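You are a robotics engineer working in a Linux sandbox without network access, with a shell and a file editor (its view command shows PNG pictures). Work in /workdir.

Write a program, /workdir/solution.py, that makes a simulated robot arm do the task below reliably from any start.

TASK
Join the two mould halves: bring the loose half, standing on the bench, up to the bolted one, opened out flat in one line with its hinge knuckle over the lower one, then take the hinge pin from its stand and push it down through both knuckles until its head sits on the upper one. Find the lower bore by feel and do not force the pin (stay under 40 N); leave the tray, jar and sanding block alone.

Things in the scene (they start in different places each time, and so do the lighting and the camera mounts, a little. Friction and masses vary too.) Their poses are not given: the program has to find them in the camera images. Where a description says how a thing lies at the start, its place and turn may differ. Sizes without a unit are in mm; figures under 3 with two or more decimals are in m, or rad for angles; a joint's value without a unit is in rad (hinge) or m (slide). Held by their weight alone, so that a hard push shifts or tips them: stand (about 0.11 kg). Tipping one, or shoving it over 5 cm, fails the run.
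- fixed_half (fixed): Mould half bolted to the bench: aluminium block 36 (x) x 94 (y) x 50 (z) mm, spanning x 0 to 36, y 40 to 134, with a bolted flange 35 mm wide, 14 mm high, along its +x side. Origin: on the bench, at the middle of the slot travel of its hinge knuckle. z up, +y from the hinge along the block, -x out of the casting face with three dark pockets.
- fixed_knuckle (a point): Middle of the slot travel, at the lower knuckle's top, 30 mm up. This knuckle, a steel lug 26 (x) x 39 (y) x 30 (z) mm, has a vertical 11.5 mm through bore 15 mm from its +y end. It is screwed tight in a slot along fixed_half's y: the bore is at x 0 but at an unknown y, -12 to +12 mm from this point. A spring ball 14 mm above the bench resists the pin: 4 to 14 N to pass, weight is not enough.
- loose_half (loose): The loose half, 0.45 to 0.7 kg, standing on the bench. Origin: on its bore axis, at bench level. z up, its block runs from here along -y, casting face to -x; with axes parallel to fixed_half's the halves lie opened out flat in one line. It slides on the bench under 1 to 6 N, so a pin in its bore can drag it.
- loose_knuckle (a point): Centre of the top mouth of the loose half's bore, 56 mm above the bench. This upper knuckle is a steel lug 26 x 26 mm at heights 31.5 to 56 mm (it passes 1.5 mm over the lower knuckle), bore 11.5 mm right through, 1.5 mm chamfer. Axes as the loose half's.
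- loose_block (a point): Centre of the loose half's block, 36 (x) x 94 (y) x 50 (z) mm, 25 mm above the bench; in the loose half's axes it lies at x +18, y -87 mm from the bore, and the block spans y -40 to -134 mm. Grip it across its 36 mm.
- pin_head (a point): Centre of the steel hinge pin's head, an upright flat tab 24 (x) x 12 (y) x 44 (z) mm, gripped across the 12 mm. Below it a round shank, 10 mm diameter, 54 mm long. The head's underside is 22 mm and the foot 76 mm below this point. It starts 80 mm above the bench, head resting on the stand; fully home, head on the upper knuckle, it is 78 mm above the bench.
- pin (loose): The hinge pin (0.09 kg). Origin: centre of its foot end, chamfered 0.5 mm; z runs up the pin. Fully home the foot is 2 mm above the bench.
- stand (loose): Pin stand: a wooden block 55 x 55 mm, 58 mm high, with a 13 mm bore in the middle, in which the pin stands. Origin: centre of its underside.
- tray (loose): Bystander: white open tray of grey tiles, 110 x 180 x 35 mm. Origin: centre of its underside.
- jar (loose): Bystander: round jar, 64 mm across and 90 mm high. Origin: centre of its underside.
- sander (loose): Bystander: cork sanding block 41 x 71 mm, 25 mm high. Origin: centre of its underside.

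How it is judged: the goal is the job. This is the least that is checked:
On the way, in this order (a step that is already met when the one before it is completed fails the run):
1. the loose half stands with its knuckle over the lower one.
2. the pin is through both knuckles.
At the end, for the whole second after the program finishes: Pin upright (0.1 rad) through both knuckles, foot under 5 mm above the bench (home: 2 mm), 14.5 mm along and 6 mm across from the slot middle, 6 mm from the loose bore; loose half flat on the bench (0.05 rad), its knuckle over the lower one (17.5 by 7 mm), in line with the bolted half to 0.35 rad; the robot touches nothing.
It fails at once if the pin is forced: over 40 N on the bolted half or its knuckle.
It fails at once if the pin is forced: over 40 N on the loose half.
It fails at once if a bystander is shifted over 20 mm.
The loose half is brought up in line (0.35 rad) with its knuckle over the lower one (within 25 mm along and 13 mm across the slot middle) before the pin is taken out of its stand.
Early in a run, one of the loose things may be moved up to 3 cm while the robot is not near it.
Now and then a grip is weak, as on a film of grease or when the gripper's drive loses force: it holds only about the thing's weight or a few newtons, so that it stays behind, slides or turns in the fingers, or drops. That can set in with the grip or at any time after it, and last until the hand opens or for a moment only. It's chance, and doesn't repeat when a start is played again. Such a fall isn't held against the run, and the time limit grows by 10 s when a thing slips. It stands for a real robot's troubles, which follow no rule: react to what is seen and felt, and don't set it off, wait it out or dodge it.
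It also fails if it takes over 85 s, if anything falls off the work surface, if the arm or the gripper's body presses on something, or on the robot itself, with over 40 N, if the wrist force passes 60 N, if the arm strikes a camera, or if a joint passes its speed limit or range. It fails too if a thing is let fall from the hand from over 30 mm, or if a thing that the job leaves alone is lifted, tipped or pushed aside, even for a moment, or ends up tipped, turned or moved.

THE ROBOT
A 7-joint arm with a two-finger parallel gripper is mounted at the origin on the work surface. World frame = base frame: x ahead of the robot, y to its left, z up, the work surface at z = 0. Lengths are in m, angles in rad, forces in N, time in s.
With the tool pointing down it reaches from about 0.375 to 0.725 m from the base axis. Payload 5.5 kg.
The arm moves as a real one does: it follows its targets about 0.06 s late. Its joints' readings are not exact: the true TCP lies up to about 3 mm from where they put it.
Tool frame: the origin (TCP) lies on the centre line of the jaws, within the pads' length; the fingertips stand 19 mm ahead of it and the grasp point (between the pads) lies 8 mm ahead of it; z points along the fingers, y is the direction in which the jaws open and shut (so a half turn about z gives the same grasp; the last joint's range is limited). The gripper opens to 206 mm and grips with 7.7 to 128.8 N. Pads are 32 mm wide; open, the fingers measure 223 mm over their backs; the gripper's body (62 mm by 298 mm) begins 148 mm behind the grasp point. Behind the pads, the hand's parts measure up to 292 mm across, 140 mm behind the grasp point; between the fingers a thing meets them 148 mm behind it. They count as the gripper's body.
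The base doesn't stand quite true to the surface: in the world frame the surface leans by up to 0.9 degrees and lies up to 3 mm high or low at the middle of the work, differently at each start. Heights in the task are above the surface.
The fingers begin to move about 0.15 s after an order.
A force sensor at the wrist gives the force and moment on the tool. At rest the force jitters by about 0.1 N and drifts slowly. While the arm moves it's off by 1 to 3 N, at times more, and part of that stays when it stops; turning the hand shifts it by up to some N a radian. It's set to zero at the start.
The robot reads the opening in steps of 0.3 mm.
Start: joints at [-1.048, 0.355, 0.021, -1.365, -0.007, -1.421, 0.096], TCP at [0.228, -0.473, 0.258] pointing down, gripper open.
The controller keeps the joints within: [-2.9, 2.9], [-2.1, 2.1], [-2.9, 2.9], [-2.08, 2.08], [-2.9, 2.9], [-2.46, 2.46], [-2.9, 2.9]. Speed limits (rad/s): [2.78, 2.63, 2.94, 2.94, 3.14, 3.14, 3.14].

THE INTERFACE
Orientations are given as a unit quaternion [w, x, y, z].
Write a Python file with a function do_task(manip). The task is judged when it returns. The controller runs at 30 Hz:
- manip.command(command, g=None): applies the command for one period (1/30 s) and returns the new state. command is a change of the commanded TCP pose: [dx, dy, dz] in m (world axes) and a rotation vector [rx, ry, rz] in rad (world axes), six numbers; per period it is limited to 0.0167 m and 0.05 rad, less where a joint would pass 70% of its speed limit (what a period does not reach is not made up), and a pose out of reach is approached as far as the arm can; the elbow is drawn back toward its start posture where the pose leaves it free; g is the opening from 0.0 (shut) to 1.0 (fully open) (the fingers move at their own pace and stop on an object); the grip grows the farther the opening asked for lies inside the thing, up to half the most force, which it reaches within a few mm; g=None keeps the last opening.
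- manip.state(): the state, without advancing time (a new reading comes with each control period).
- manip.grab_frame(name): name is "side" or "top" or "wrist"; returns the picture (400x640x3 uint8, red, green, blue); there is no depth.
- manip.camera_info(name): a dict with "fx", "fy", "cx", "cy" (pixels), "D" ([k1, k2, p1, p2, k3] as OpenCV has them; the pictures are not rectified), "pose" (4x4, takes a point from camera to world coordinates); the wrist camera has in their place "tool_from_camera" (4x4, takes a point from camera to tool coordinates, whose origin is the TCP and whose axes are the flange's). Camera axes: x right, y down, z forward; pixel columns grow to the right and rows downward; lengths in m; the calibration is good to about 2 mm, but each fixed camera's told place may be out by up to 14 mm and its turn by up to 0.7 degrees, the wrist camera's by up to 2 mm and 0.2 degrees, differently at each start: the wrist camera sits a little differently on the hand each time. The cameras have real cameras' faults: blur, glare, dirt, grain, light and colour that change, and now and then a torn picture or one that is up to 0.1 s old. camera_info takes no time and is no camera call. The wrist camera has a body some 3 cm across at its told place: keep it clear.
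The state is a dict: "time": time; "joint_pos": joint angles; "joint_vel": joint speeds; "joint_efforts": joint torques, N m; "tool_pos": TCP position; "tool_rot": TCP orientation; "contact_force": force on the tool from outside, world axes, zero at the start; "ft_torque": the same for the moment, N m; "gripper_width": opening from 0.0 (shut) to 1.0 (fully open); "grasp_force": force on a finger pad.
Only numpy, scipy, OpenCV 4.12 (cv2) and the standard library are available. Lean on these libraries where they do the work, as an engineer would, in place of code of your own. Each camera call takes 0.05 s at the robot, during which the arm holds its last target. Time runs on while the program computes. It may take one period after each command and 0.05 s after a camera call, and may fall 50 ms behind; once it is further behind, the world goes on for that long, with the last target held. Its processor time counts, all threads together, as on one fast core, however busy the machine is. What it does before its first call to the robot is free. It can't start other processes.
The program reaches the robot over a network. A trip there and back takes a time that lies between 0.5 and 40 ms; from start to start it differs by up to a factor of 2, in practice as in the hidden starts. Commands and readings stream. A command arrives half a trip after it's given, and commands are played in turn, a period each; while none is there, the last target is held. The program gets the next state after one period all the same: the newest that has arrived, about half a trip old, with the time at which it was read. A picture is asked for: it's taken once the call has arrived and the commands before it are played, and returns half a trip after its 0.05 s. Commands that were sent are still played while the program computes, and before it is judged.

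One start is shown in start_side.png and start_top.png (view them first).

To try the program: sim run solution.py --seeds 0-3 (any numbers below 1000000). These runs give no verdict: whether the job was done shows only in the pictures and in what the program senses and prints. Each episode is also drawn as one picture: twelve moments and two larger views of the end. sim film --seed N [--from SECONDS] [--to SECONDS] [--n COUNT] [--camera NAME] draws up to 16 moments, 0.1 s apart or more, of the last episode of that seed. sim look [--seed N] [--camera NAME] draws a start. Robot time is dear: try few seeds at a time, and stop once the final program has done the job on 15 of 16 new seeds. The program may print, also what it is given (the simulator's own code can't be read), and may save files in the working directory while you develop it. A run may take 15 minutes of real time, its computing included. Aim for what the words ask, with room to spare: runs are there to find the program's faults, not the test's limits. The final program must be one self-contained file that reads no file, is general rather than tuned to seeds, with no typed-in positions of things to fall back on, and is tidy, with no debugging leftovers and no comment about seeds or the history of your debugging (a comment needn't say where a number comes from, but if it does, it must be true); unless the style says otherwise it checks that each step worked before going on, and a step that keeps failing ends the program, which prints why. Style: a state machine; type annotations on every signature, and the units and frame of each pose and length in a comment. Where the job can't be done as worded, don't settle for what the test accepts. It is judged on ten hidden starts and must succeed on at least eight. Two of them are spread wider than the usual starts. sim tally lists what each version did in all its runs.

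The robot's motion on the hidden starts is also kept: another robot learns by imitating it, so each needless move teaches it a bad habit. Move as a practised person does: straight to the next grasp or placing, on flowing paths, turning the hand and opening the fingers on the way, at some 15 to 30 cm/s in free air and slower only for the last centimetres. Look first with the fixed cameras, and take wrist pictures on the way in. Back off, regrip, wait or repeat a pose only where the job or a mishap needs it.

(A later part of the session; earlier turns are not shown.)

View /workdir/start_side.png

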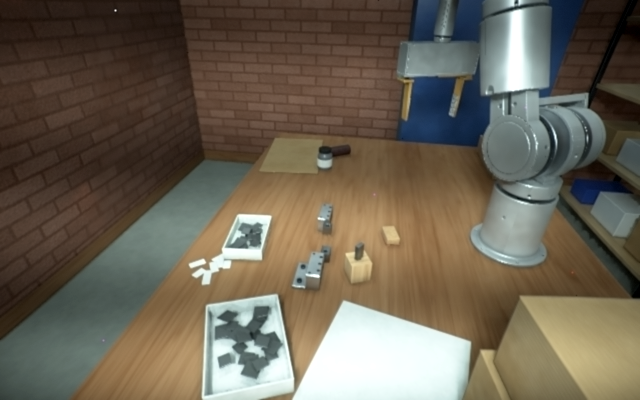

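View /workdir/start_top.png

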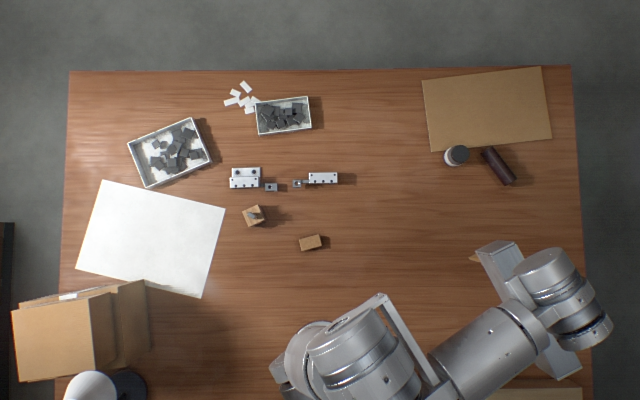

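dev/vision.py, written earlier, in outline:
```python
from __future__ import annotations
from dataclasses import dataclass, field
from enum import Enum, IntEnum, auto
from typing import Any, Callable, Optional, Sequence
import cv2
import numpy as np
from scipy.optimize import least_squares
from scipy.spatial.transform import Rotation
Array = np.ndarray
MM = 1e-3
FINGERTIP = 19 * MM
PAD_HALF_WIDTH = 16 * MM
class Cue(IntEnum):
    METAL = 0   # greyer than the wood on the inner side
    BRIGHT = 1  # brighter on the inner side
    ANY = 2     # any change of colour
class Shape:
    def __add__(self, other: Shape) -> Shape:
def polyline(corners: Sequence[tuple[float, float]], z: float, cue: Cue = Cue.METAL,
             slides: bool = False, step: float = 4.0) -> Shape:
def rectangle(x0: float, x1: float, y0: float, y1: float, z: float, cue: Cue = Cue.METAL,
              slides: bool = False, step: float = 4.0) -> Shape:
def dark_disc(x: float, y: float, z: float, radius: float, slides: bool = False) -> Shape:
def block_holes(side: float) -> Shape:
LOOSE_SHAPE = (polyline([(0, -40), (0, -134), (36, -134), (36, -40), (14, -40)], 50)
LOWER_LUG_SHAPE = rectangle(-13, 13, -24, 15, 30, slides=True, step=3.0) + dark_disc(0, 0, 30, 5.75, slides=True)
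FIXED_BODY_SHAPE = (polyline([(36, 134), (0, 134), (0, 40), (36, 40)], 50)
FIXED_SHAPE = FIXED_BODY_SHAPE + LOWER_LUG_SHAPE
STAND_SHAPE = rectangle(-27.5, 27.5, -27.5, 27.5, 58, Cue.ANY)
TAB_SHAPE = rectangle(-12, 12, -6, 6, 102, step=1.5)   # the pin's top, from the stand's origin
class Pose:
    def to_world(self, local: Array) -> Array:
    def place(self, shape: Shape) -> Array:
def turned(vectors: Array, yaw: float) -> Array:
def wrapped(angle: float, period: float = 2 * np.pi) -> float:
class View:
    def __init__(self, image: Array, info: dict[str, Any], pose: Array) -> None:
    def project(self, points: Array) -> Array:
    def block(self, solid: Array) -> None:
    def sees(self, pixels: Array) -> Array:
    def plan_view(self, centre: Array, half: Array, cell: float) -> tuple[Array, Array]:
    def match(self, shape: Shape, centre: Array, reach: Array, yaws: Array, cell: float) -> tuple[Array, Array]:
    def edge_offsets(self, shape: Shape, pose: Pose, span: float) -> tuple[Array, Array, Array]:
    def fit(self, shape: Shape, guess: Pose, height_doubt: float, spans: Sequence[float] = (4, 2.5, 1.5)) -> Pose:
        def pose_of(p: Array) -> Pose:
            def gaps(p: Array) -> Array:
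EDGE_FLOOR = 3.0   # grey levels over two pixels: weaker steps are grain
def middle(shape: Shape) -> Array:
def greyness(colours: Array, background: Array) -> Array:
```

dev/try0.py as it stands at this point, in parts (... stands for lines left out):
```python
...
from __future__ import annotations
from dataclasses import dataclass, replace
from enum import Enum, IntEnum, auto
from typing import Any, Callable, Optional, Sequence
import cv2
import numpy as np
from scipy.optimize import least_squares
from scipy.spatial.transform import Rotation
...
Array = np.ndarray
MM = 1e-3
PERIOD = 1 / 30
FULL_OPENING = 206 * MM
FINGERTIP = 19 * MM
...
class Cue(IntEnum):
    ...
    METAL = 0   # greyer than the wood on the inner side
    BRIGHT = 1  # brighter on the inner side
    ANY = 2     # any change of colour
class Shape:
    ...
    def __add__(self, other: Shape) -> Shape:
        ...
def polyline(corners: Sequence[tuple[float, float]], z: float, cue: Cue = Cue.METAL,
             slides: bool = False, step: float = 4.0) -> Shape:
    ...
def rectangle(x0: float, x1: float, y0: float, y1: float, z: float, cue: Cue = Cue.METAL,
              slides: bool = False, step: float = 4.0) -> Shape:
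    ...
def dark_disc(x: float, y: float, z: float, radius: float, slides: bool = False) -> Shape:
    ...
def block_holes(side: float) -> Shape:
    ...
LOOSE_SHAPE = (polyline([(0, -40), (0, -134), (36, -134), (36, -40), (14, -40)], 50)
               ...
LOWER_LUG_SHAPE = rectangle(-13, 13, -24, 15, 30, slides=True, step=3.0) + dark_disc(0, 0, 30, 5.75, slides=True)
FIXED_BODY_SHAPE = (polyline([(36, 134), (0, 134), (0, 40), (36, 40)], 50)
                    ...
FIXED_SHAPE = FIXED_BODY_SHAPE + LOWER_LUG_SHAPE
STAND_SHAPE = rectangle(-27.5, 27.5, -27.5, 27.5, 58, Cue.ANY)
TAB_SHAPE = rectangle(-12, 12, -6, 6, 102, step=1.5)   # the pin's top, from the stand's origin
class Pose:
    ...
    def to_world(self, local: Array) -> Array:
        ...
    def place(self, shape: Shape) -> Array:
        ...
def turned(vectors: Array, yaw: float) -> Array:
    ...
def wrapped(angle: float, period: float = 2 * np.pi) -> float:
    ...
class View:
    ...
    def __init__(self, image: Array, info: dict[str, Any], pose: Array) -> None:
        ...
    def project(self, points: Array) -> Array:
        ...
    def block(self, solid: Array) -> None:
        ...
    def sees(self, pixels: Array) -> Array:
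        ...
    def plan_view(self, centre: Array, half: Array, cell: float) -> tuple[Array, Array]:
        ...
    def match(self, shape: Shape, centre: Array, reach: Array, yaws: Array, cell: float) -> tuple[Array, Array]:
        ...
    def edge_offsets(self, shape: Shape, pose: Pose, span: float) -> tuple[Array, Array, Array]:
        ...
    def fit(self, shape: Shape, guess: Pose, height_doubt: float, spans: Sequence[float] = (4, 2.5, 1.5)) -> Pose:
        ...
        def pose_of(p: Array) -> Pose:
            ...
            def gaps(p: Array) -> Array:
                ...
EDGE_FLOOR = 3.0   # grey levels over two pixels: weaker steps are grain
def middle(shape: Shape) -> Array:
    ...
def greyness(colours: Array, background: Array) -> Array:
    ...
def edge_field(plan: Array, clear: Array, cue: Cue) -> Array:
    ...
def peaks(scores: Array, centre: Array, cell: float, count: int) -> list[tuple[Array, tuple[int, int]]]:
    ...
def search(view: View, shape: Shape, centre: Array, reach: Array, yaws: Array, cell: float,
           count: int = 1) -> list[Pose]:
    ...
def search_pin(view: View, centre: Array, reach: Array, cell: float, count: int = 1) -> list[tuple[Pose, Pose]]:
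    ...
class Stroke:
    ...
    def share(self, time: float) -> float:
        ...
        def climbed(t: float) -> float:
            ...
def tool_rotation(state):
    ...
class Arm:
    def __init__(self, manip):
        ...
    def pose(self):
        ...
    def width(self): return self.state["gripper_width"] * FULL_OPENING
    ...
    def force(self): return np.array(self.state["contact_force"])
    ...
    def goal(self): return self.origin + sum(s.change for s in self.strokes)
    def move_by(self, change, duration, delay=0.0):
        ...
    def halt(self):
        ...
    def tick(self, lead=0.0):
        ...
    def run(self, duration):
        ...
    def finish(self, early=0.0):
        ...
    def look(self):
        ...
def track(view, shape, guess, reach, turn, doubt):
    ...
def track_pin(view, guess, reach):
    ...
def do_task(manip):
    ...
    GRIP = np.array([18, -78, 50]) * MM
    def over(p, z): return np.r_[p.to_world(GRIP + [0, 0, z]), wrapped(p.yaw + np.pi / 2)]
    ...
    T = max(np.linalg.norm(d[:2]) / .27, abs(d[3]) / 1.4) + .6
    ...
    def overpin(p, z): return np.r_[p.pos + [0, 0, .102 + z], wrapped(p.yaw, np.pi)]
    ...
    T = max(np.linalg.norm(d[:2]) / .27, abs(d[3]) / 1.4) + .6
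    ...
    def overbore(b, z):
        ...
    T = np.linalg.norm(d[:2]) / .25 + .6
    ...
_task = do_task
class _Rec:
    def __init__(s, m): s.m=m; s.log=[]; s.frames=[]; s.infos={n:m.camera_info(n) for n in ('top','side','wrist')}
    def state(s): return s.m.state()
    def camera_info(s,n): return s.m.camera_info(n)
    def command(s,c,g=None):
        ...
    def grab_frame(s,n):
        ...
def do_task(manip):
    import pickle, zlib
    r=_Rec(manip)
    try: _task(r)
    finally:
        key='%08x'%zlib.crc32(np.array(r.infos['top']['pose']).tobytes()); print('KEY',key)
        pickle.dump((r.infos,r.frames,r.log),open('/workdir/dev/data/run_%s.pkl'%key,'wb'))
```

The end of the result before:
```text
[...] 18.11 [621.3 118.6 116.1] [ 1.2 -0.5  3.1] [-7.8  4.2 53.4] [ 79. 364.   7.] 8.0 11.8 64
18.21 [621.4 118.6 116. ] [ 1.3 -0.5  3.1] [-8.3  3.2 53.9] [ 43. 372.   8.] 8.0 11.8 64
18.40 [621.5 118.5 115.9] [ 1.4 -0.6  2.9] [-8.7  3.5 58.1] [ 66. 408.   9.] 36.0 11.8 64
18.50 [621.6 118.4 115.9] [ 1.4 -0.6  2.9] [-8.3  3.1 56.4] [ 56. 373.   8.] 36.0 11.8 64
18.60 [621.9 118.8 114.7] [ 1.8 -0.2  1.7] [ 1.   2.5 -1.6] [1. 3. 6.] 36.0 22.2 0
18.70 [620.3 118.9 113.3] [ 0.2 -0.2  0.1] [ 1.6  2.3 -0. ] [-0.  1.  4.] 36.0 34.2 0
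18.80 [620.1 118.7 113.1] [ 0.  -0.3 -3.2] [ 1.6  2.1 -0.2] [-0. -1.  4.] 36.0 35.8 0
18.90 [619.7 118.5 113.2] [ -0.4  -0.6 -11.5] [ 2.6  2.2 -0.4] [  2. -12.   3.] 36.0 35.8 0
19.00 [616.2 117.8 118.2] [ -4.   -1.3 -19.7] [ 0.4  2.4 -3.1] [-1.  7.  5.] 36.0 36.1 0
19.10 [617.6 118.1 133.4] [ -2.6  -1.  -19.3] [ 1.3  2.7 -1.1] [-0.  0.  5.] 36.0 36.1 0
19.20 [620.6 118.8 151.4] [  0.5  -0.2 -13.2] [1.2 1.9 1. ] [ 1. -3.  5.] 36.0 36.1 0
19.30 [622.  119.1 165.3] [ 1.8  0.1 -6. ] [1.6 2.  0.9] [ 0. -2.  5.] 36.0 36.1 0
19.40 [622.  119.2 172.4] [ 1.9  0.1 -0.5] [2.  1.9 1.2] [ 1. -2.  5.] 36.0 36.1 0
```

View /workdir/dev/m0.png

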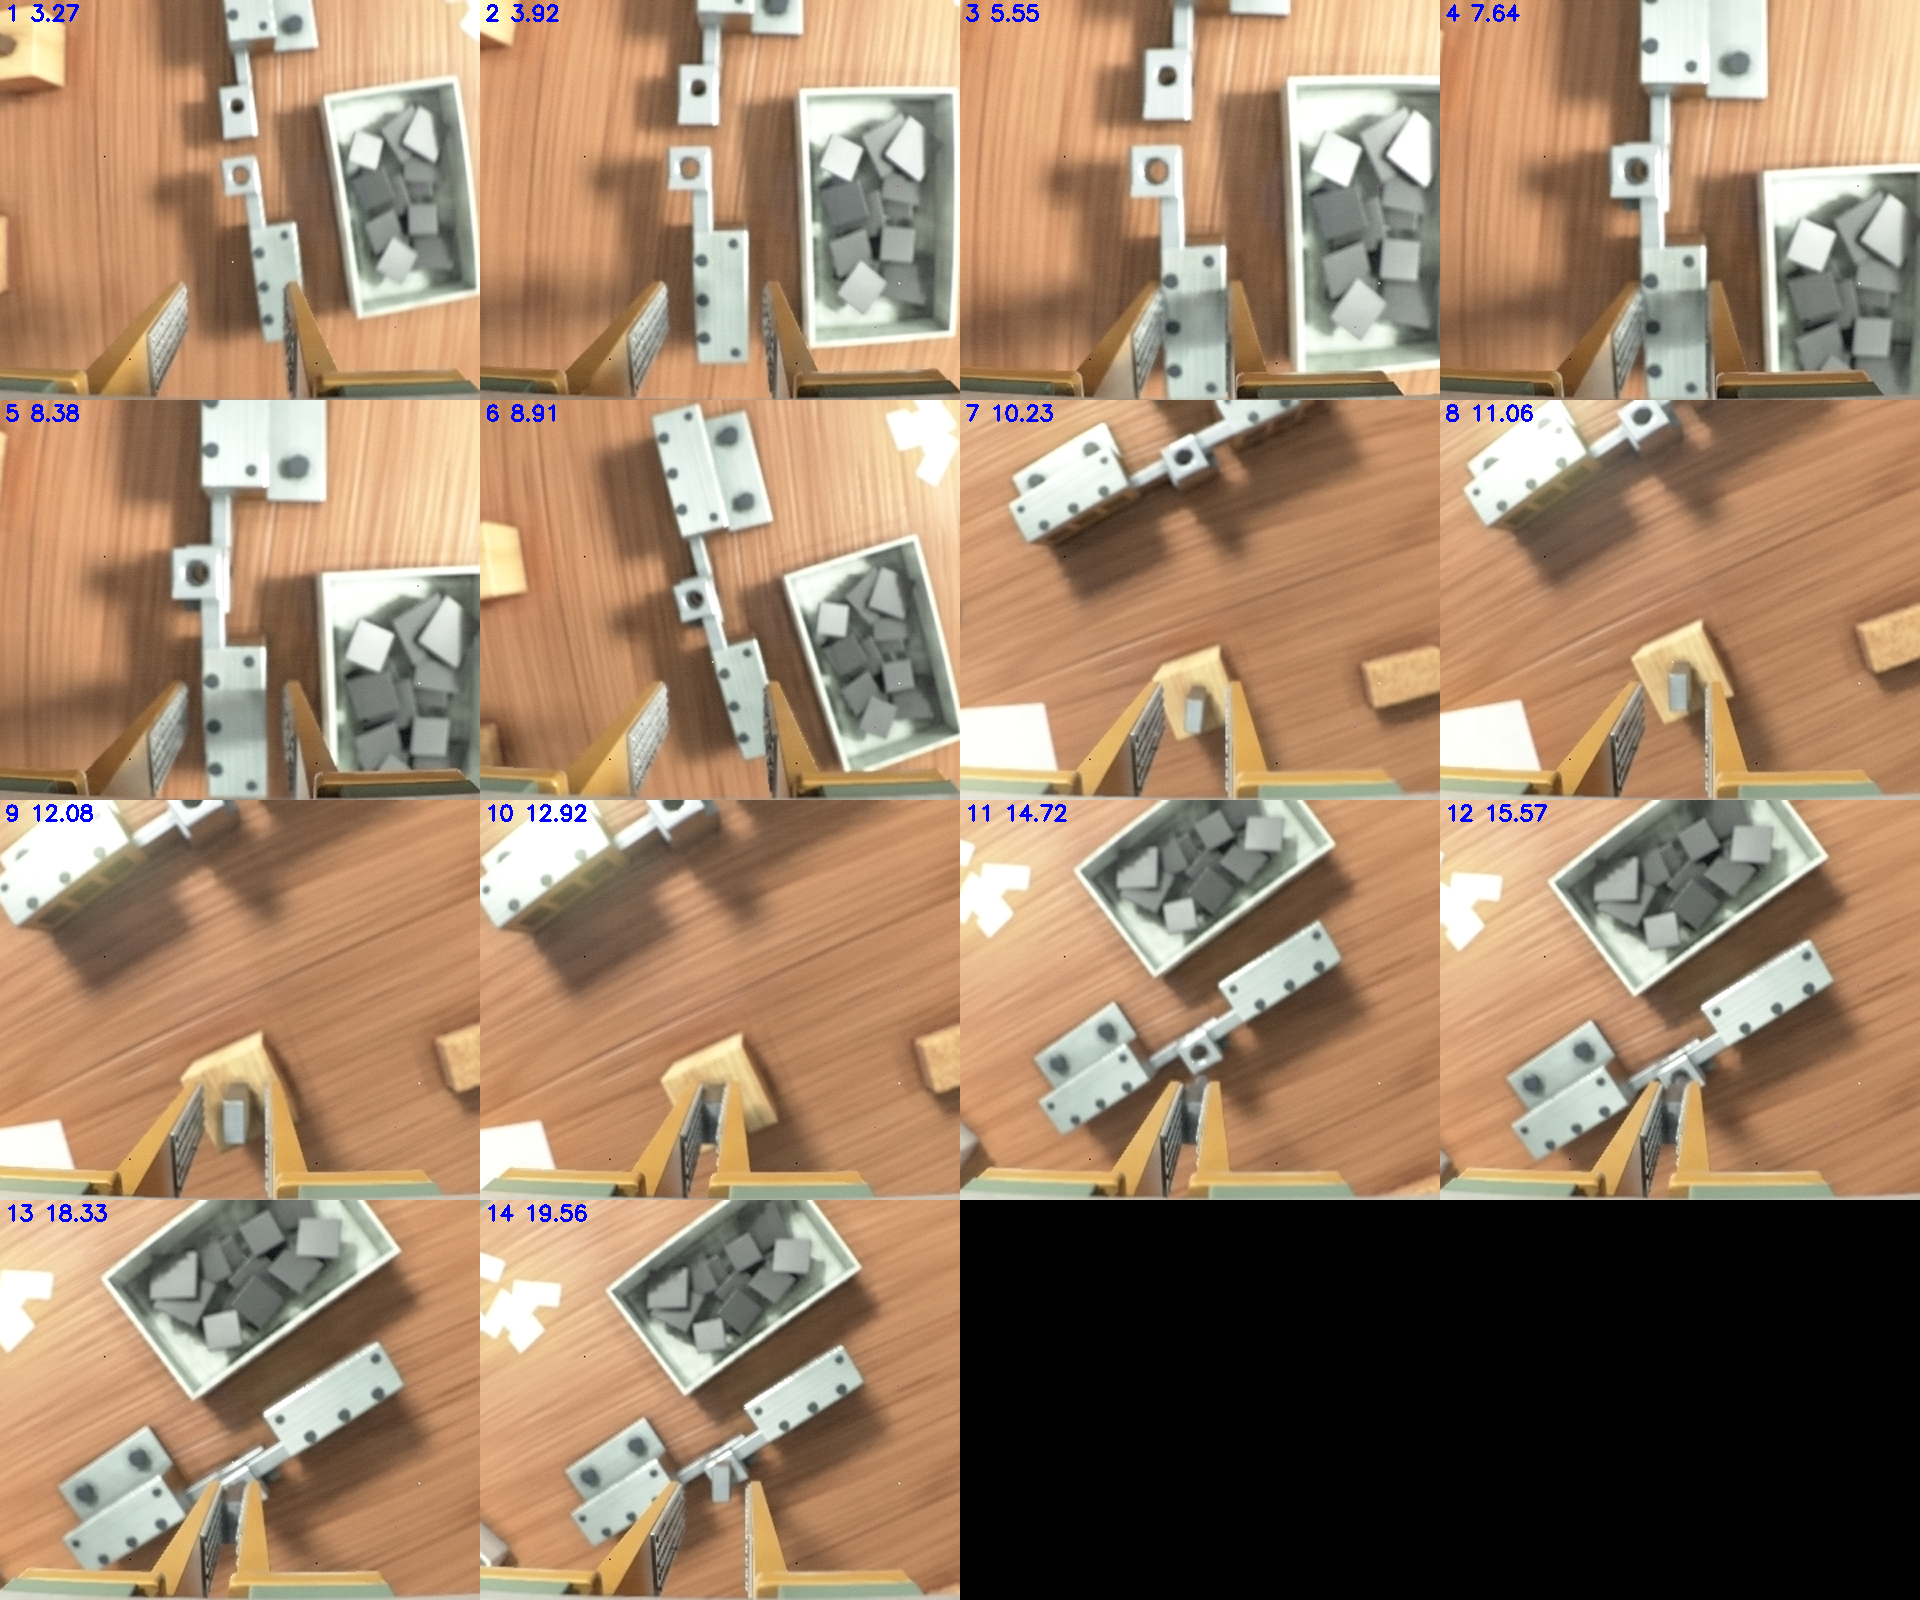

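```bash
cd /workdir/dev; python3 - <<'E'
import pickle,numpy as np
np.set_printoptions(precision=1,suppress=True,linewidth=220)
infos,fr,log=pickle.load(open('data/run_7b5a88e6.pkl','rb'))
cmd=np.cumsum([l[0][:3] for l in log],0)+log[0][2]['tool_pos']
for a,b,k in((7.1,7.9,1),(15.1,18.7,1)):
  q0=None
  for i,(c,g,s) in enumerate(log):
    if a<=s['time']<=b and (i%2==0 or not 16<s['time']<17.5):
        if q0 is None:q0=s['joint_pos'];print(q0)
        print('%.2f z %.2f cz %.2f F %.1f'%(s['time'],s['tool_pos'][2]*1e3,cmd[i,2]*1e3,s['contact_force'][2]),(s['joint_pos']-q0)[:6]*1e3,s['joint_efforts'][[1,3,5]],(s['joint_vel']*1e3).round(0)[[1,3,5]])
E
python3 -c "import matplotlib" 
```

```text
[ 0.   0.7  0.2 -1.3 -0.1 -1.1 -1.5]
7.12 z 56.89 cz 53.57 F -6.1 [0. 0. 0. 0. 0. 0.] [-59.9  26.8   5.4] [31.  0. 10.]
7.15 z 56.23 cz 53.24 F -6.3 [ 0.6  1.  -1.4  0.   0.9  0.5] [-61.5  27.6   5.3] [34. -1. 19.]
7.18 z 55.49 cz 52.90 F -6.9 [ 1.2  2.2 -2.8  0.   1.9  1.2] [-63.7  28.6   5.2] [35. -0. 24.]
7.22 z 54.72 cz 52.57 F -6.8 [ 1.9  3.4 -4.2  0.   2.7  2. ] [-65.9  29.7   5. ] [35. -1. 26.]
7.25 z 54.00 cz 52.24 F -6.8 [ 2.6  4.6 -5.6  0.   3.6  2.8] [-67.5  30.8   5. ] [35. -0. 23.]
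7.28 z 53.31 cz 51.90 F -6.9 [ 3.5  5.7 -6.9  0.   4.5  3.5] [-68.5  31.9   5. ] [32. -0. 20.]
7.32 z 52.67 cz 51.57 F 1.2 [ 4.3  6.7 -8.3  0.   5.4  4.2] [-68.9  33.1   5.1] [27. 10.  4.]
7.35 z 52.56 cz 51.57 F 47.8 [ 5.3  7.2 -9.6  0.5  6.1  4.2] [-55.7  30.8   6.5] [ 6. 11.  1.]
7.38 z 52.64 cz 51.57 F 19.0 [  6.2   7.3 -11.    0.9   6.8   4.3] [-46.9  29.2   7.2] [ 3. 12.  7.]
7.42 z 52.66 cz 51.57 F 10.3 [  7.1   7.4 -12.3   1.2   7.6   4.5] [-51.4  32.    6.5] [ 7.  7. 11.]
7.45 z 52.63 cz 51.57 F 23.2 [  7.9   7.6 -13.6   1.4   8.4   4.8] [-51.6  33.    6.5] [6. 7. 5.]
7.48 z 52.63 cz 51.57 F 19.3 [  8.7   7.8 -14.9   1.6   9.2   4.9] [-49.7  32.4   6.3] [6. 8. 1.]
7.52 z 52.65 cz 51.57 F 14.0 [  9.4   7.9 -16.1   2.   10.    5. ] [-50.8  32.7   6.3] [ 5. 11.  3.]
7.55 z 52.64 cz 51.57 F 17.0 [ 10.1   8.2 -17.2   2.3  10.8   5. ] [-51.6  32.9   6.2] [ 8. 12. -1.]
7.67 z 52.64 cz 51.57 F 19.5 [ 12.1   8.9 -20.8   3.6  13.4   5. ] [-53.5  31.7   6.2] [2. 5. 1.]
7.71 z 52.65 cz 51.57 F 19.6 [ 12.3   8.9 -21.1   3.7  13.5   5. ] [-51.9  32.4   6.1] [ 0.  1. -0.]
7.74 z 52.65 cz 51.57 F 19.2 [ 12.4   8.9 -21.2   3.7  13.6   5. ] [-49.7  33.6   6.1] [1. 4. 1.]
7.78 z 52.65 cz 51.57 F 18.4 [ 12.7   9.  -21.7   3.8  13.9   5. ] [-49.1  34.    6.1] [ 2.  5. -2.]
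7.81 z 52.65 cz 51.57 F 17.5 [ 13.1   9.1 -22.4   4.1  14.5   5. ] [-49.6  33.7   6. ] [5. 9. 1.]
7.84 z 52.65 cz 51.57 F 12.2 [ 13.6   9.3 -23.5   4.4  15.4   5. ] [-50.4  33.4   6. ] [10. 11.  8.]
7.88 z 52.46 cz 51.57 F 0.6 [ 14.2   9.7 -24.5   4.6  16.4   5.4] [-56.5  34.8   5.1] [13. 10. 14.]
[ 0.3  0.6 -0.  -1.2  0.  -1.3  0.7]
15.12 z 155.94 cz 145.68 F 0.2 [0. 0. 0. 0. 0. 0.] [-45.7   8.4   4.7] [  49. -132.  203.]
15.15 z 153.16 cz 144.03 F -0.5 [-0.1  1.7  0.6 -4.8 -0.5  6.5] [-49.6  13.6   4.5] [  54. -152.  184.]
15.18 z 150.15 cz 142.81 F -1.5 [-0.3  3.6  1.2 -9.9 -1.  12.1] [-55.4  19.4   4.5] [  58. -154.  156.]
15.22 z 147.19 cz 142.00 F -2.1 [ -0.7   5.4   1.8 -14.9  -1.5  16.9] [-62.   24.6   4.5] [  55. -141.  130.]
15.25 z 144.56 cz 141.56 F -2.3 [ -1.2   7.2   2.6 -19.2  -2.   20.8] [-68.1  28.5   4.5] [  47. -116.  101.]
15.28 z 142.53 cz 141.39 F 5.3 [ -1.9   8.5   3.6 -22.4  -2.6  23.7] [-72.3  30.2   4.6] [ 31. -77.  74.]
15.32 z 141.27 cz 141.36 F 18.3 [ -2.6   9.3   4.7 -24.4  -3.2  25.7] [-71.5  28.6   4.7] [ 12. -26.  45.]
15.35 z 140.94 cz 141.36 F 22.8 [ -3.4   9.5   5.8 -24.9  -4.2  26.7] [-65.2  21.8   5.4] [-1.  1. 12.]
15.38 z 140.91 cz 141.36 F 23.4 [ -4.1   9.5   6.9 -24.9  -5.   26.8] [-69.1  20.9   6. ] [ 0. -2. -1.]
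15.42 z 140.84 cz 141.36 F 23.3 [ -4.8   9.5   8.  -24.9  -5.6  26.8] [-72.5  20.    6.1] [0. 0. 0.]
15.45 z 140.79 cz 141.36 F 24.0 [ -5.5   9.5   9.1 -24.9  -6.3  26.7] [-75.3  19.    6.2] [ 0. -1.  0.]
15.48 z 140.73 cz 141.36 F 24.8 [ -6.1   9.5  10.3 -24.9  -7.   26.8] [-77.9  17.9   6.3] [-1.  0. -1.]
15.61 z 140.56 cz 140.96 F 26.6 [ -8.1   9.5  13.8 -24.9  -9.1  26.7] [-80.   16.5   6.5] [-1. -1.  2.]
15.64 z 140.54 cz 140.56 F 26.3 [ -8.2   9.5  14.  -24.9  -9.2  26.7] [-79.5  15.4   6.8] [-1. -1.  1.]
15.68 z 140.55 cz 140.16 F 26.2 [ -8.3   9.5  14.1 -24.9  -9.3  26.7] [-79.3  11.8   7.9] [ 1. -3.  1.]
15.71 z 140.51 cz 139.76 F 27.0 [ -8.5   9.4  14.4 -25.   -9.6  26.9] [-79.4   9.3   8.4] [ 1. -6. 17.]
15.74 z 140.30 cz 139.37 F 0.0 [ -8.7   9.5  15.  -25.4 -10.2  28.1] [-79.8   8.8   6.6] [  9. -31.  54.]
15.78 z 139.90 cz 138.97 F 0.4 [ -8.9   9.5  15.8 -26.5 -11.1  30.5] [-80.4  12.9   4.5] [ -0. -40.  72.]
15.81 z 139.27 cz 138.57 F -1.2 [ -9.    9.5  16.8 -28.1 -11.8  32.4] [-82.4  15.7   4.3] [ -2. -49.  47.]
15.84 z 138.59 cz 138.17 F -0.9 [ -9.    9.5  17.9 -30.  -12.5  33.7] [-85.5  17.7   4.6] [  1. -57.  35.]
15.88 z 137.91 cz 137.77 F -0.4 [ -9.    9.5  19.  -31.8 -13.1  34.8] [-88.2  19.6   4.9] [ -0. -53.  30.]
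15.91 z 137.27 cz 137.37 F -0.9 [ -9.    9.5  20.  -33.4 -13.5  35.8] [-90.6  20.7   5. ] [ -2. -46.  32.]
15.94 z 136.71 cz 136.97 F -0.6 [ -9.    9.5  21.  -34.9 -13.9  36.9] [-92.8  21.    5. ] [  1. -39.  33.]
15.97 z 136.25 cz 136.57 F -0.7 [ -9.2   9.5  21.9 -36.  -14.3  37.9] [-95.   20.7   5. ] [  0. -32.  33.]
16.04 z 135.57 cz 135.77 F -1.0 [-10.1   9.5  23.6 -37.7 -15.3  40.1] [-99.3  19.2   5.1] [ -0. -22.  31.]
16.11 z 135.01 cz 134.97 F -0.7 [-11.2   9.5  25.2 -39.1 -16.2  42.1] [-103.3   18.1    5.1] [  1. -21.  29.]
16.18 z 134.40 cz 134.17 F -0.6 [-12.3   9.5  26.8 -40.6 -17.1  44.2] [-106.8   17.9    5.2] [ -1. -25.  31.]
16.24 z 133.72 cz 133.37 F -0.5 [-13.2   9.5  28.3 -42.3 -18.1  46.2] [-109.7   18.2    5.2] [ -1. -27.  29.]
16.31 z 133.02 cz 132.57 F -0.7 [-14.1   9.5  29.7 -44.2 -19.1  48.2] [-112.2   18.6    5.2] [  0. -27.  31.]
16.38 z 132.31 cz 131.77 F -0.3 [-14.9   9.5  31.2 -46.  -20.   50.2] [-114.    18.7    5.2] [  1. -27.  28.]
16.44 z 131.65 cz 130.97 F -0.7 [-15.6   9.5  32.5 -47.8 -21.   52.2] [-115.3   18.7    5.2] [  0. -26.  30.]
16.51 z 131.00 cz 130.17 F -0.9 [-16.4   9.5  33.9 -49.5 -21.8  54.1] [-115.9   18.6    5.2] [ -1. -27.  29.]
16.57 z 130.37 cz 129.37 F -0.8 [-17.1   9.5  35.1 -51.1 -22.7  56.1] [-115.9   18.5    5.2] [  1. -24.  30.]
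16.64 z 129.74 cz 128.57 F -0.6 [-17.8   9.5  36.4 -52.8 -23.5  58. ] [-115.2   18.5    5.2] [  0. -25.  29.]
16.71 z 129.11 cz 127.77 F -0.8 [-18.4   9.5  37.6 -54.5 -24.3  59.9] [-113.8   18.5    5.2] [  1. -24.  28.]
16.77 z 128.49 cz 126.97 F -0.8 [-19.1   9.5  38.8 -56.1 -25.1  61.8] [-111.7   18.5    5.3] [  0. -23.  29.]
16.84 z 127.87 cz 126.17 F -0.9 [-19.7   9.5  40.  -57.8 -25.8  63.8] [-108.8   18.5    5.3] [  1. -25.  28.]
16.91 z 127.25 cz 125.37 F -0.9 [-20.4   9.5  41.  -59.4 -26.6  65.6] [-105.1   18.5    5.3] [  1. -25.  27.]
16.98 z 126.67 cz 124.57 F -0.7 [-21.    9.5  42.1 -61.  -27.3  67.5] [-100.5   18.5    5.3] [ -1. -23.  29.]
17.04 z 126.07 cz 123.77 F -0.8 [-21.6   9.5  43.2 -62.5 -28.   69.4] [-95.2  18.5   5.3] [ -1. -24.  29.]
17.11 z 125.49 cz 122.97 F -0.6 [-22.1   9.5  44.2 -64.1 -28.7  71.3] [-88.9  18.5   5.3] [  0. -23.  27.]
17.18 z 124.91 cz 122.17 F -0.9 [-22.7   9.5  45.1 -65.7 -29.3  73.2] [-81.8  18.5   5.3] [ -0. -23.  28.]
17.24 z 124.34 cz 121.37 F -1.0 [-23.2   9.5  46.1 -67.2 -30.   75.1] [-73.8  18.5   5.3] [ -1. -22.  29.]
17.31 z 123.79 cz 120.57 F -0.9 [-23.8   9.5  47.  -68.7 -30.6  77. ] [-64.8  18.5   5.3] [  0. -22.  30.]
17.38 z 123.23 cz 119.77 F -1.1 [-24.3   9.5  47.9 -70.2 -31.2  78.8] [-54.9  18.5   5.3] [  0. -21.  27.]
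17.44 z 122.57 cz 118.97 F -0.5 [-24.8   9.7  48.7 -71.7 -31.8  80.7] [-50.8  18.3   5.3] [  8. -22.  26.]
17.51 z 121.51 cz 118.17 F -1.0 [-25.2  10.6  49.5 -73.1 -32.4  82.6] [-53.3  18.1   5.2] [ 16. -22.  30.]
17.54 z 120.86 cz 117.77 F -0.7 [-25.5  11.2  49.9 -73.9 -32.6  83.6] [-55.1  18.    5.1] [ 18. -22.  30.]
17.57 z 120.19 cz 117.37 F -1.0 [-25.7  11.8  50.4 -74.6 -32.9  84.6] [-56.7  18.    5. ] [ 19. -21.  29.]
17.61 z 119.51 cz 116.97 F -0.8 [-25.9  12.5  50.8 -75.3 -33.2  85.6] [-58.   18.1   5. ] [ 18. -23.  28.]
17.64 z 118.86 cz 116.57 F -1.0 [-26.1  13.1  51.2 -76.1 -33.4  86.5] [-58.8  18.1   5. ] [ 18. -23.  27.]
17.68 z 118.24 cz 116.17 F -0.9 [-26.4  13.6  51.5 -76.8 -33.7  87.4] [-59.3  18.2   5.1] [ 14. -23.  27.]
17.71 z 117.66 cz 115.77 F -1.3 [-26.6  14.1  51.9 -77.6 -34.   88.3] [-59.4  18.2   5.1] [ 15. -24.  27.]
17.74 z 117.13 cz 115.37 F -0.1 [-26.8  14.5  52.3 -78.3 -34.2  89.2] [-59.2  18.3   5. ] [ 11. -20.  27.]
17.77 z 116.82 cz 114.97 F 20.0 [-27.   14.8  52.6 -78.8 -34.6  90. ] [-54.9  16.2   5.3] [  3. -10.  21.]
17.81 z 116.73 cz 114.57 F 22.3 [-27.2  14.8  52.9 -79.  -35.   90.5] [-50.1  13.2   6.2] [ 1. -4. 10.]
17.84 z 116.68 cz 114.17 F 24.3 [-27.3  14.8  53.1 -79.1 -35.2  90.8] [-48.1  11.4   7.1] [ 1. -3.  8.]
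17.88 z 116.61 cz 113.77 F 28.1 [-27.5  14.8  53.4 -79.3 -35.4  91.2] [-46.1  10.3   7.7] [-2. -6. 13.]
17.91 z 116.54 cz 113.40 F 33.3 [-27.6  14.8  53.7 -79.5 -35.7  91.6] [-44.    9.5   8.1] [-0. -9. 14.]
17.94 z 116.44 cz 113.13 F 39.6 [-27.7  14.7  53.9 -79.9 -36.   92.1] [-42.1   8.7   8.6] [-0. -9. 15.]
17.98 z 116.32 cz 112.99 F 45.2 [-27.9  14.7  54.2 -80.2 -36.3  92.6] [-40.7   7.9   9. ] [  0. -10.  14.]
18.01 z 116.23 cz 112.96 F 49.5 [-28.   14.7  54.5 -80.5 -36.6  93. ] [-40.4   7.2   9.3] [-0. -8. 11.]
18.04 z 116.16 cz 112.96 F 51.2 [-28.2  14.7  54.7 -80.7 -36.9  93.3] [-41.2   6.8   9.5] [-0. -5.  9.]
18.07 z 116.11 cz 112.96 F 53.0 [-28.4  14.7  55.  -80.8 -37.2  93.5] [-42.6   6.5   9.6] [-1. -2.  3.]
18.11 z 116.07 cz 112.96 F 53.4 [-28.6  14.7  55.4 -80.9 -37.5  93.5] [-43.9   6.1   9.8] [-1. -1. -1.]
18.14 z 116.05 cz 112.96 F 53.5 [-28.7  14.7  55.7 -80.9 -37.7  93.5] [-45.    5.7   9.8] [-1. -0.  1.]
18.18 z 116.03 cz 112.96 F 54.2 [-29.   14.7  56.1 -80.9 -38.   93.5] [-45.9   5.4   9.8] [ 2.  1. -0.]
18.21 z 116.01 cz 112.96 F 53.9 [-29.2  14.7  56.5 -81.  -38.3  93.5] [-46.7   5.3   9.9] [-1. -3. -1.]
18.24 z 115.99 cz 112.96 F 55.8 [-29.4  14.7  56.9 -81.  -38.6  93.5] [-47.5   5.2   9.9] [ 0. -2.  0.]
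18.37 z 115.91 cz 112.96 F 58.9 [-30.1  14.7  58.  -81.1 -39.3  93.5] [-48.1   4.7   9.9] [ 1. -0. -0.]
18.40 z 115.90 cz 112.96 F 58.1 [-30.1  14.7  58.1 -81.1 -39.4  93.5] [-48.4   4.5   9.9] [ 0. -0. -0.]
18.43 z 115.90 cz 112.96 F 58.0 [-30.2  14.7  58.1 -81.1 -39.4  93.5] [-49.4   4.1  10. ] [0. 0. 2.]
18.47 z 115.90 cz 112.96 F 58.5 [-30.2  14.7  58.2 -81.1 -39.5  93.5] [-50.3   3.7  10. ] [-1. -2. -1.]
18.50 z 115.89 cz 112.96 F 56.4 [-30.4  14.7  58.5 -81.1 -39.8  93.5] [-51.1   3.5  10. ] [ 1. -1. -1.]
18.53 z 115.84 cz 112.96 F 21.5 [-30.6  14.7  58.8 -81.2 -40.1  93.8] [-51.9   3.8   9.3] [ 11. -21.  33.]
18.57 z 115.33 cz 112.96 F 2.5 [-30.9  15.   59.3 -82.2 -40.2  95.8] [-58.2  12.    5. ] [  1. -22.  69.]
18.60 z 114.68 cz 112.96 F -1.6 [-31.2  15.1  59.9 -83.7 -40.2  97.6] [-58.2  16.9   3.8] [  2. -39.  34.]
18.63 z 114.08 cz 112.96 F -0.8 [-31.5  15.2  60.5 -85.1 -40.2  98.2] [-58.2  19.9   4.3] [  3. -43.   3.]
18.67 z 113.61 cz 112.98 F -0.0 [-31.7  15.3  61.1 -86.2 -40.2  98.2] [-58.5  21.3   4.3] [  3. -32.  -2.]
18.70 z 113.27 cz 113.18 F -0.0 [-32.   15.3  61.5 -87.  -40.2  98.2] [-58.8  21.7   4.2] [  1. -18.   1.]
Traceback (most recent call last):
  File "<string>", line 1, in <module>
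    import matplotlib
ModuleNotFoundError: No module named 'matplotlib'
```

```bash
cd /workdir/dev; cat > util.py <<'E'
import pickle,numpy as np,cv2
from scipy.spatial.transform import Rotation
def load(k): return pickle.load(open('/workdir/dev/data/run_%s.pkl'%k,'rb'))
def toolpose(b,a,lag=.05):
    sh=1-lag/max(a['time']-b['time'],lag);T=np.eye(4)
    T[:3,3]=(1-sh)*b['tool_pos']+sh*a['tool_pos']
    T[:3,:3]=Rotation.from_quat([b['tool_rot'],a['tool_rot']],scalar_first=True).mean([1-sh,sh]).as_matrix();return T
def overlay(im,v,items,c,h,k):
    x0,y0=int(c[0]-h),int(c[1]-h)
    o=cv2.warpAffine(im[...,::-1].copy(),np.array([[k,0,-x0*k],[0,k,-y0*k]],float),(2*h*k,2*h*k),flags=cv2.INTER_CUBIC)
    for sh,p in items:
        e,n,w=v.edge_offsets(sh,p,1.5)
        for u,ee,ww in zip(v.project(p.place(sh)),e,w):
            cv2.circle(o,tuple(np.int32((u-[x0,y0])*k)),1,(0,0,255),-1)
            if ww>.15: cv2.circle(o,tuple(np.int32((ee-[x0,y0])*k)),1,(0,255,0),-1)
    return o
E
python3 - <<'E'
from util import *; from vision import *
I,fr,log=load('7b5a88e6')
def V(i):
    T=toolpose(fr[i][2],fr[i][3]);return View(fr[i][1],I['wrist'],T@I['wrist']['tool_from_camera'])
v=V(2);l=v.fit(LOOSE_SHAPE,Pose(np.array([.6258,.0632,-.0014]),.1458),.004);lo=v.fit(LOWER_LUG_SHAPE,Pose(np.array([.6214,.1166,-.001]),.134),.001)
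a=overlay(fr[2][1],v,[(LOOSE_SHAPE,l),(LOWER_LUG_SHAPE,lo)],(290,160),120,4)
v=V(11);l=v.fit(LOOSE_SHAPE,Pose(np.array([.6218,.1172,-.001]),.142),.004);f=v.fit(FIXED_BODY_SHAPE,Pose(np.array([.6218,.1234,-.0024]),.1336),.004)
b=overlay(fr[11][1],v,[(LOOSE_SHAPE,l),(FIXED_BODY_SHAPE,f)],(290,170),120,4)
c=np.hstack([overlay(fr[i][1],v,[],(297,225),40,6) for i in (8,9,11,12)])
cv2.imwrite('m0.png',np.vstack([np.hstack([a,b]),c]))
E
```

View /workdir/dev/m0.png

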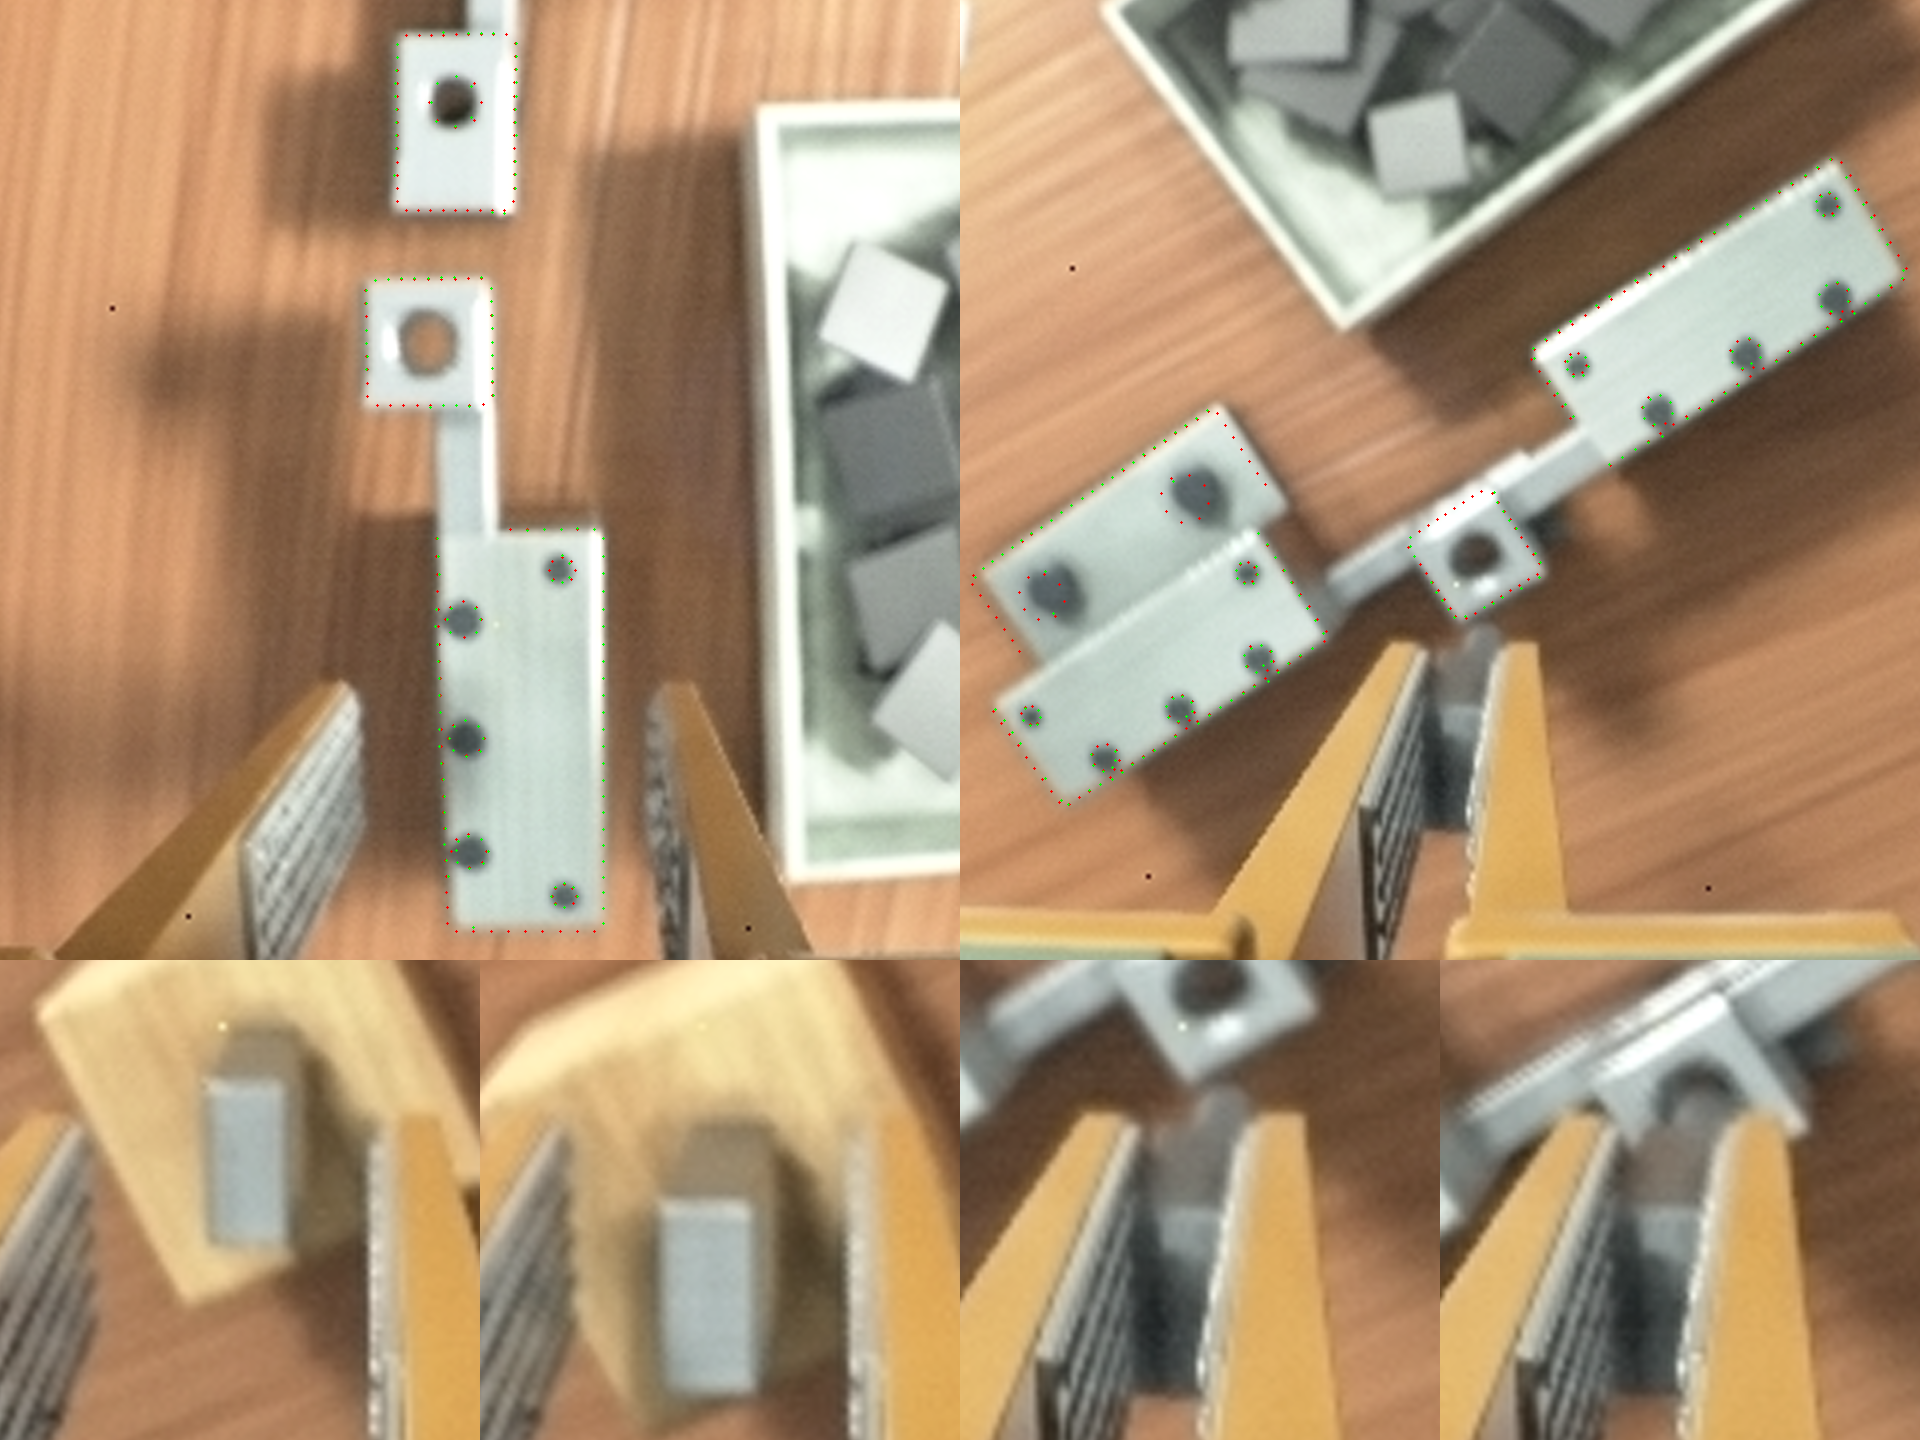

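```bash
cd /workdir/dev; python3 - <<'E'
from util import *; from vision import *
np.set_printoptions(precision=2,suppress=True,linewidth=200)
I,fr,log=load('7b5a88e6')
print(fr[0][2]['tool_pos']*1e3, fr[0][3]['tool_pos']*1e3,log[0][2]['tool_pos']*1e3)
st=np.array([l[0][:3] for l in log]);P=np.array([l[2]['tool_pos'] for l in log]);t=np.array([l[2]['time'] for l in log])
cmd=np.cumsum(st,0)+fr[0][2]['tool_pos']
for T in (5,10,14.8):
  m=t<T
  e=(P-cmd)[m];v=(cmd-np.vstack([np.tile(cmd[0],(5,1)),cmd[:-5]]))[m]/5*30
  A=np.zeros((m.sum(),3,4));A[:,:,:3]=np.eye(3);A[:,:,3]=-v
  print(T,np.linalg.lstsq(A.reshape(-1,4),e.ravel())[0]*1e3, np.median(e[np.linalg.norm(v,axis=1)<.002],0)*1e3)
_,fr1,log1=pickle.load(open('data/p1.pkl','rb'))
e=np.array([s['tool_pos']-p for p,y,s in log1]);c=np.array([p for p,y,s in log1]);v=(c-np.vstack([np.tile(c[0],(5,1)),c[:-5]]))/5*30
A=np.zeros((len(e),3,4));A[:,:,:3]=np.eye(3);A[:,:,3]=-v
print(fr1[0][2]['tool_pos']*1e3,np.linalg.lstsq(A.reshape(-1,4),e.ravel())[0]*1e3,np.median(e[np.linalg.norm(v,axis=1)<.002],0)*1e3)
print([round(f[3]['time']-f[2]['time'],3) for f in fr])
E
```

```text
[ 227.68 -472.66  257.1 ] [ 227.68 -472.66  257.11] [ 227.67 -472.66  257.1 ]
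5 [-0.93  0.37  0.65 99.74] [-1.67 -0.24 -0.25]
10 [ -0.22   0.16   0.75 101.12] [-0.82 -0.45  1.01]
14.8 [-0.18 -0.04  0.75 99.15] [-0.03 -0.42  0.36]
[ 227.69 -472.66  257.1 ] [-0.35 -0.07  0.09 87.75] [-0.01 -1.05  0.29]
[0.075, 0.1, 0.092, 0.092, 0.092, 0.1, 0.1, 0.092, 0.092, 0.092, 0.1, 0.1, 0.092, 0.092, 0.092]
```

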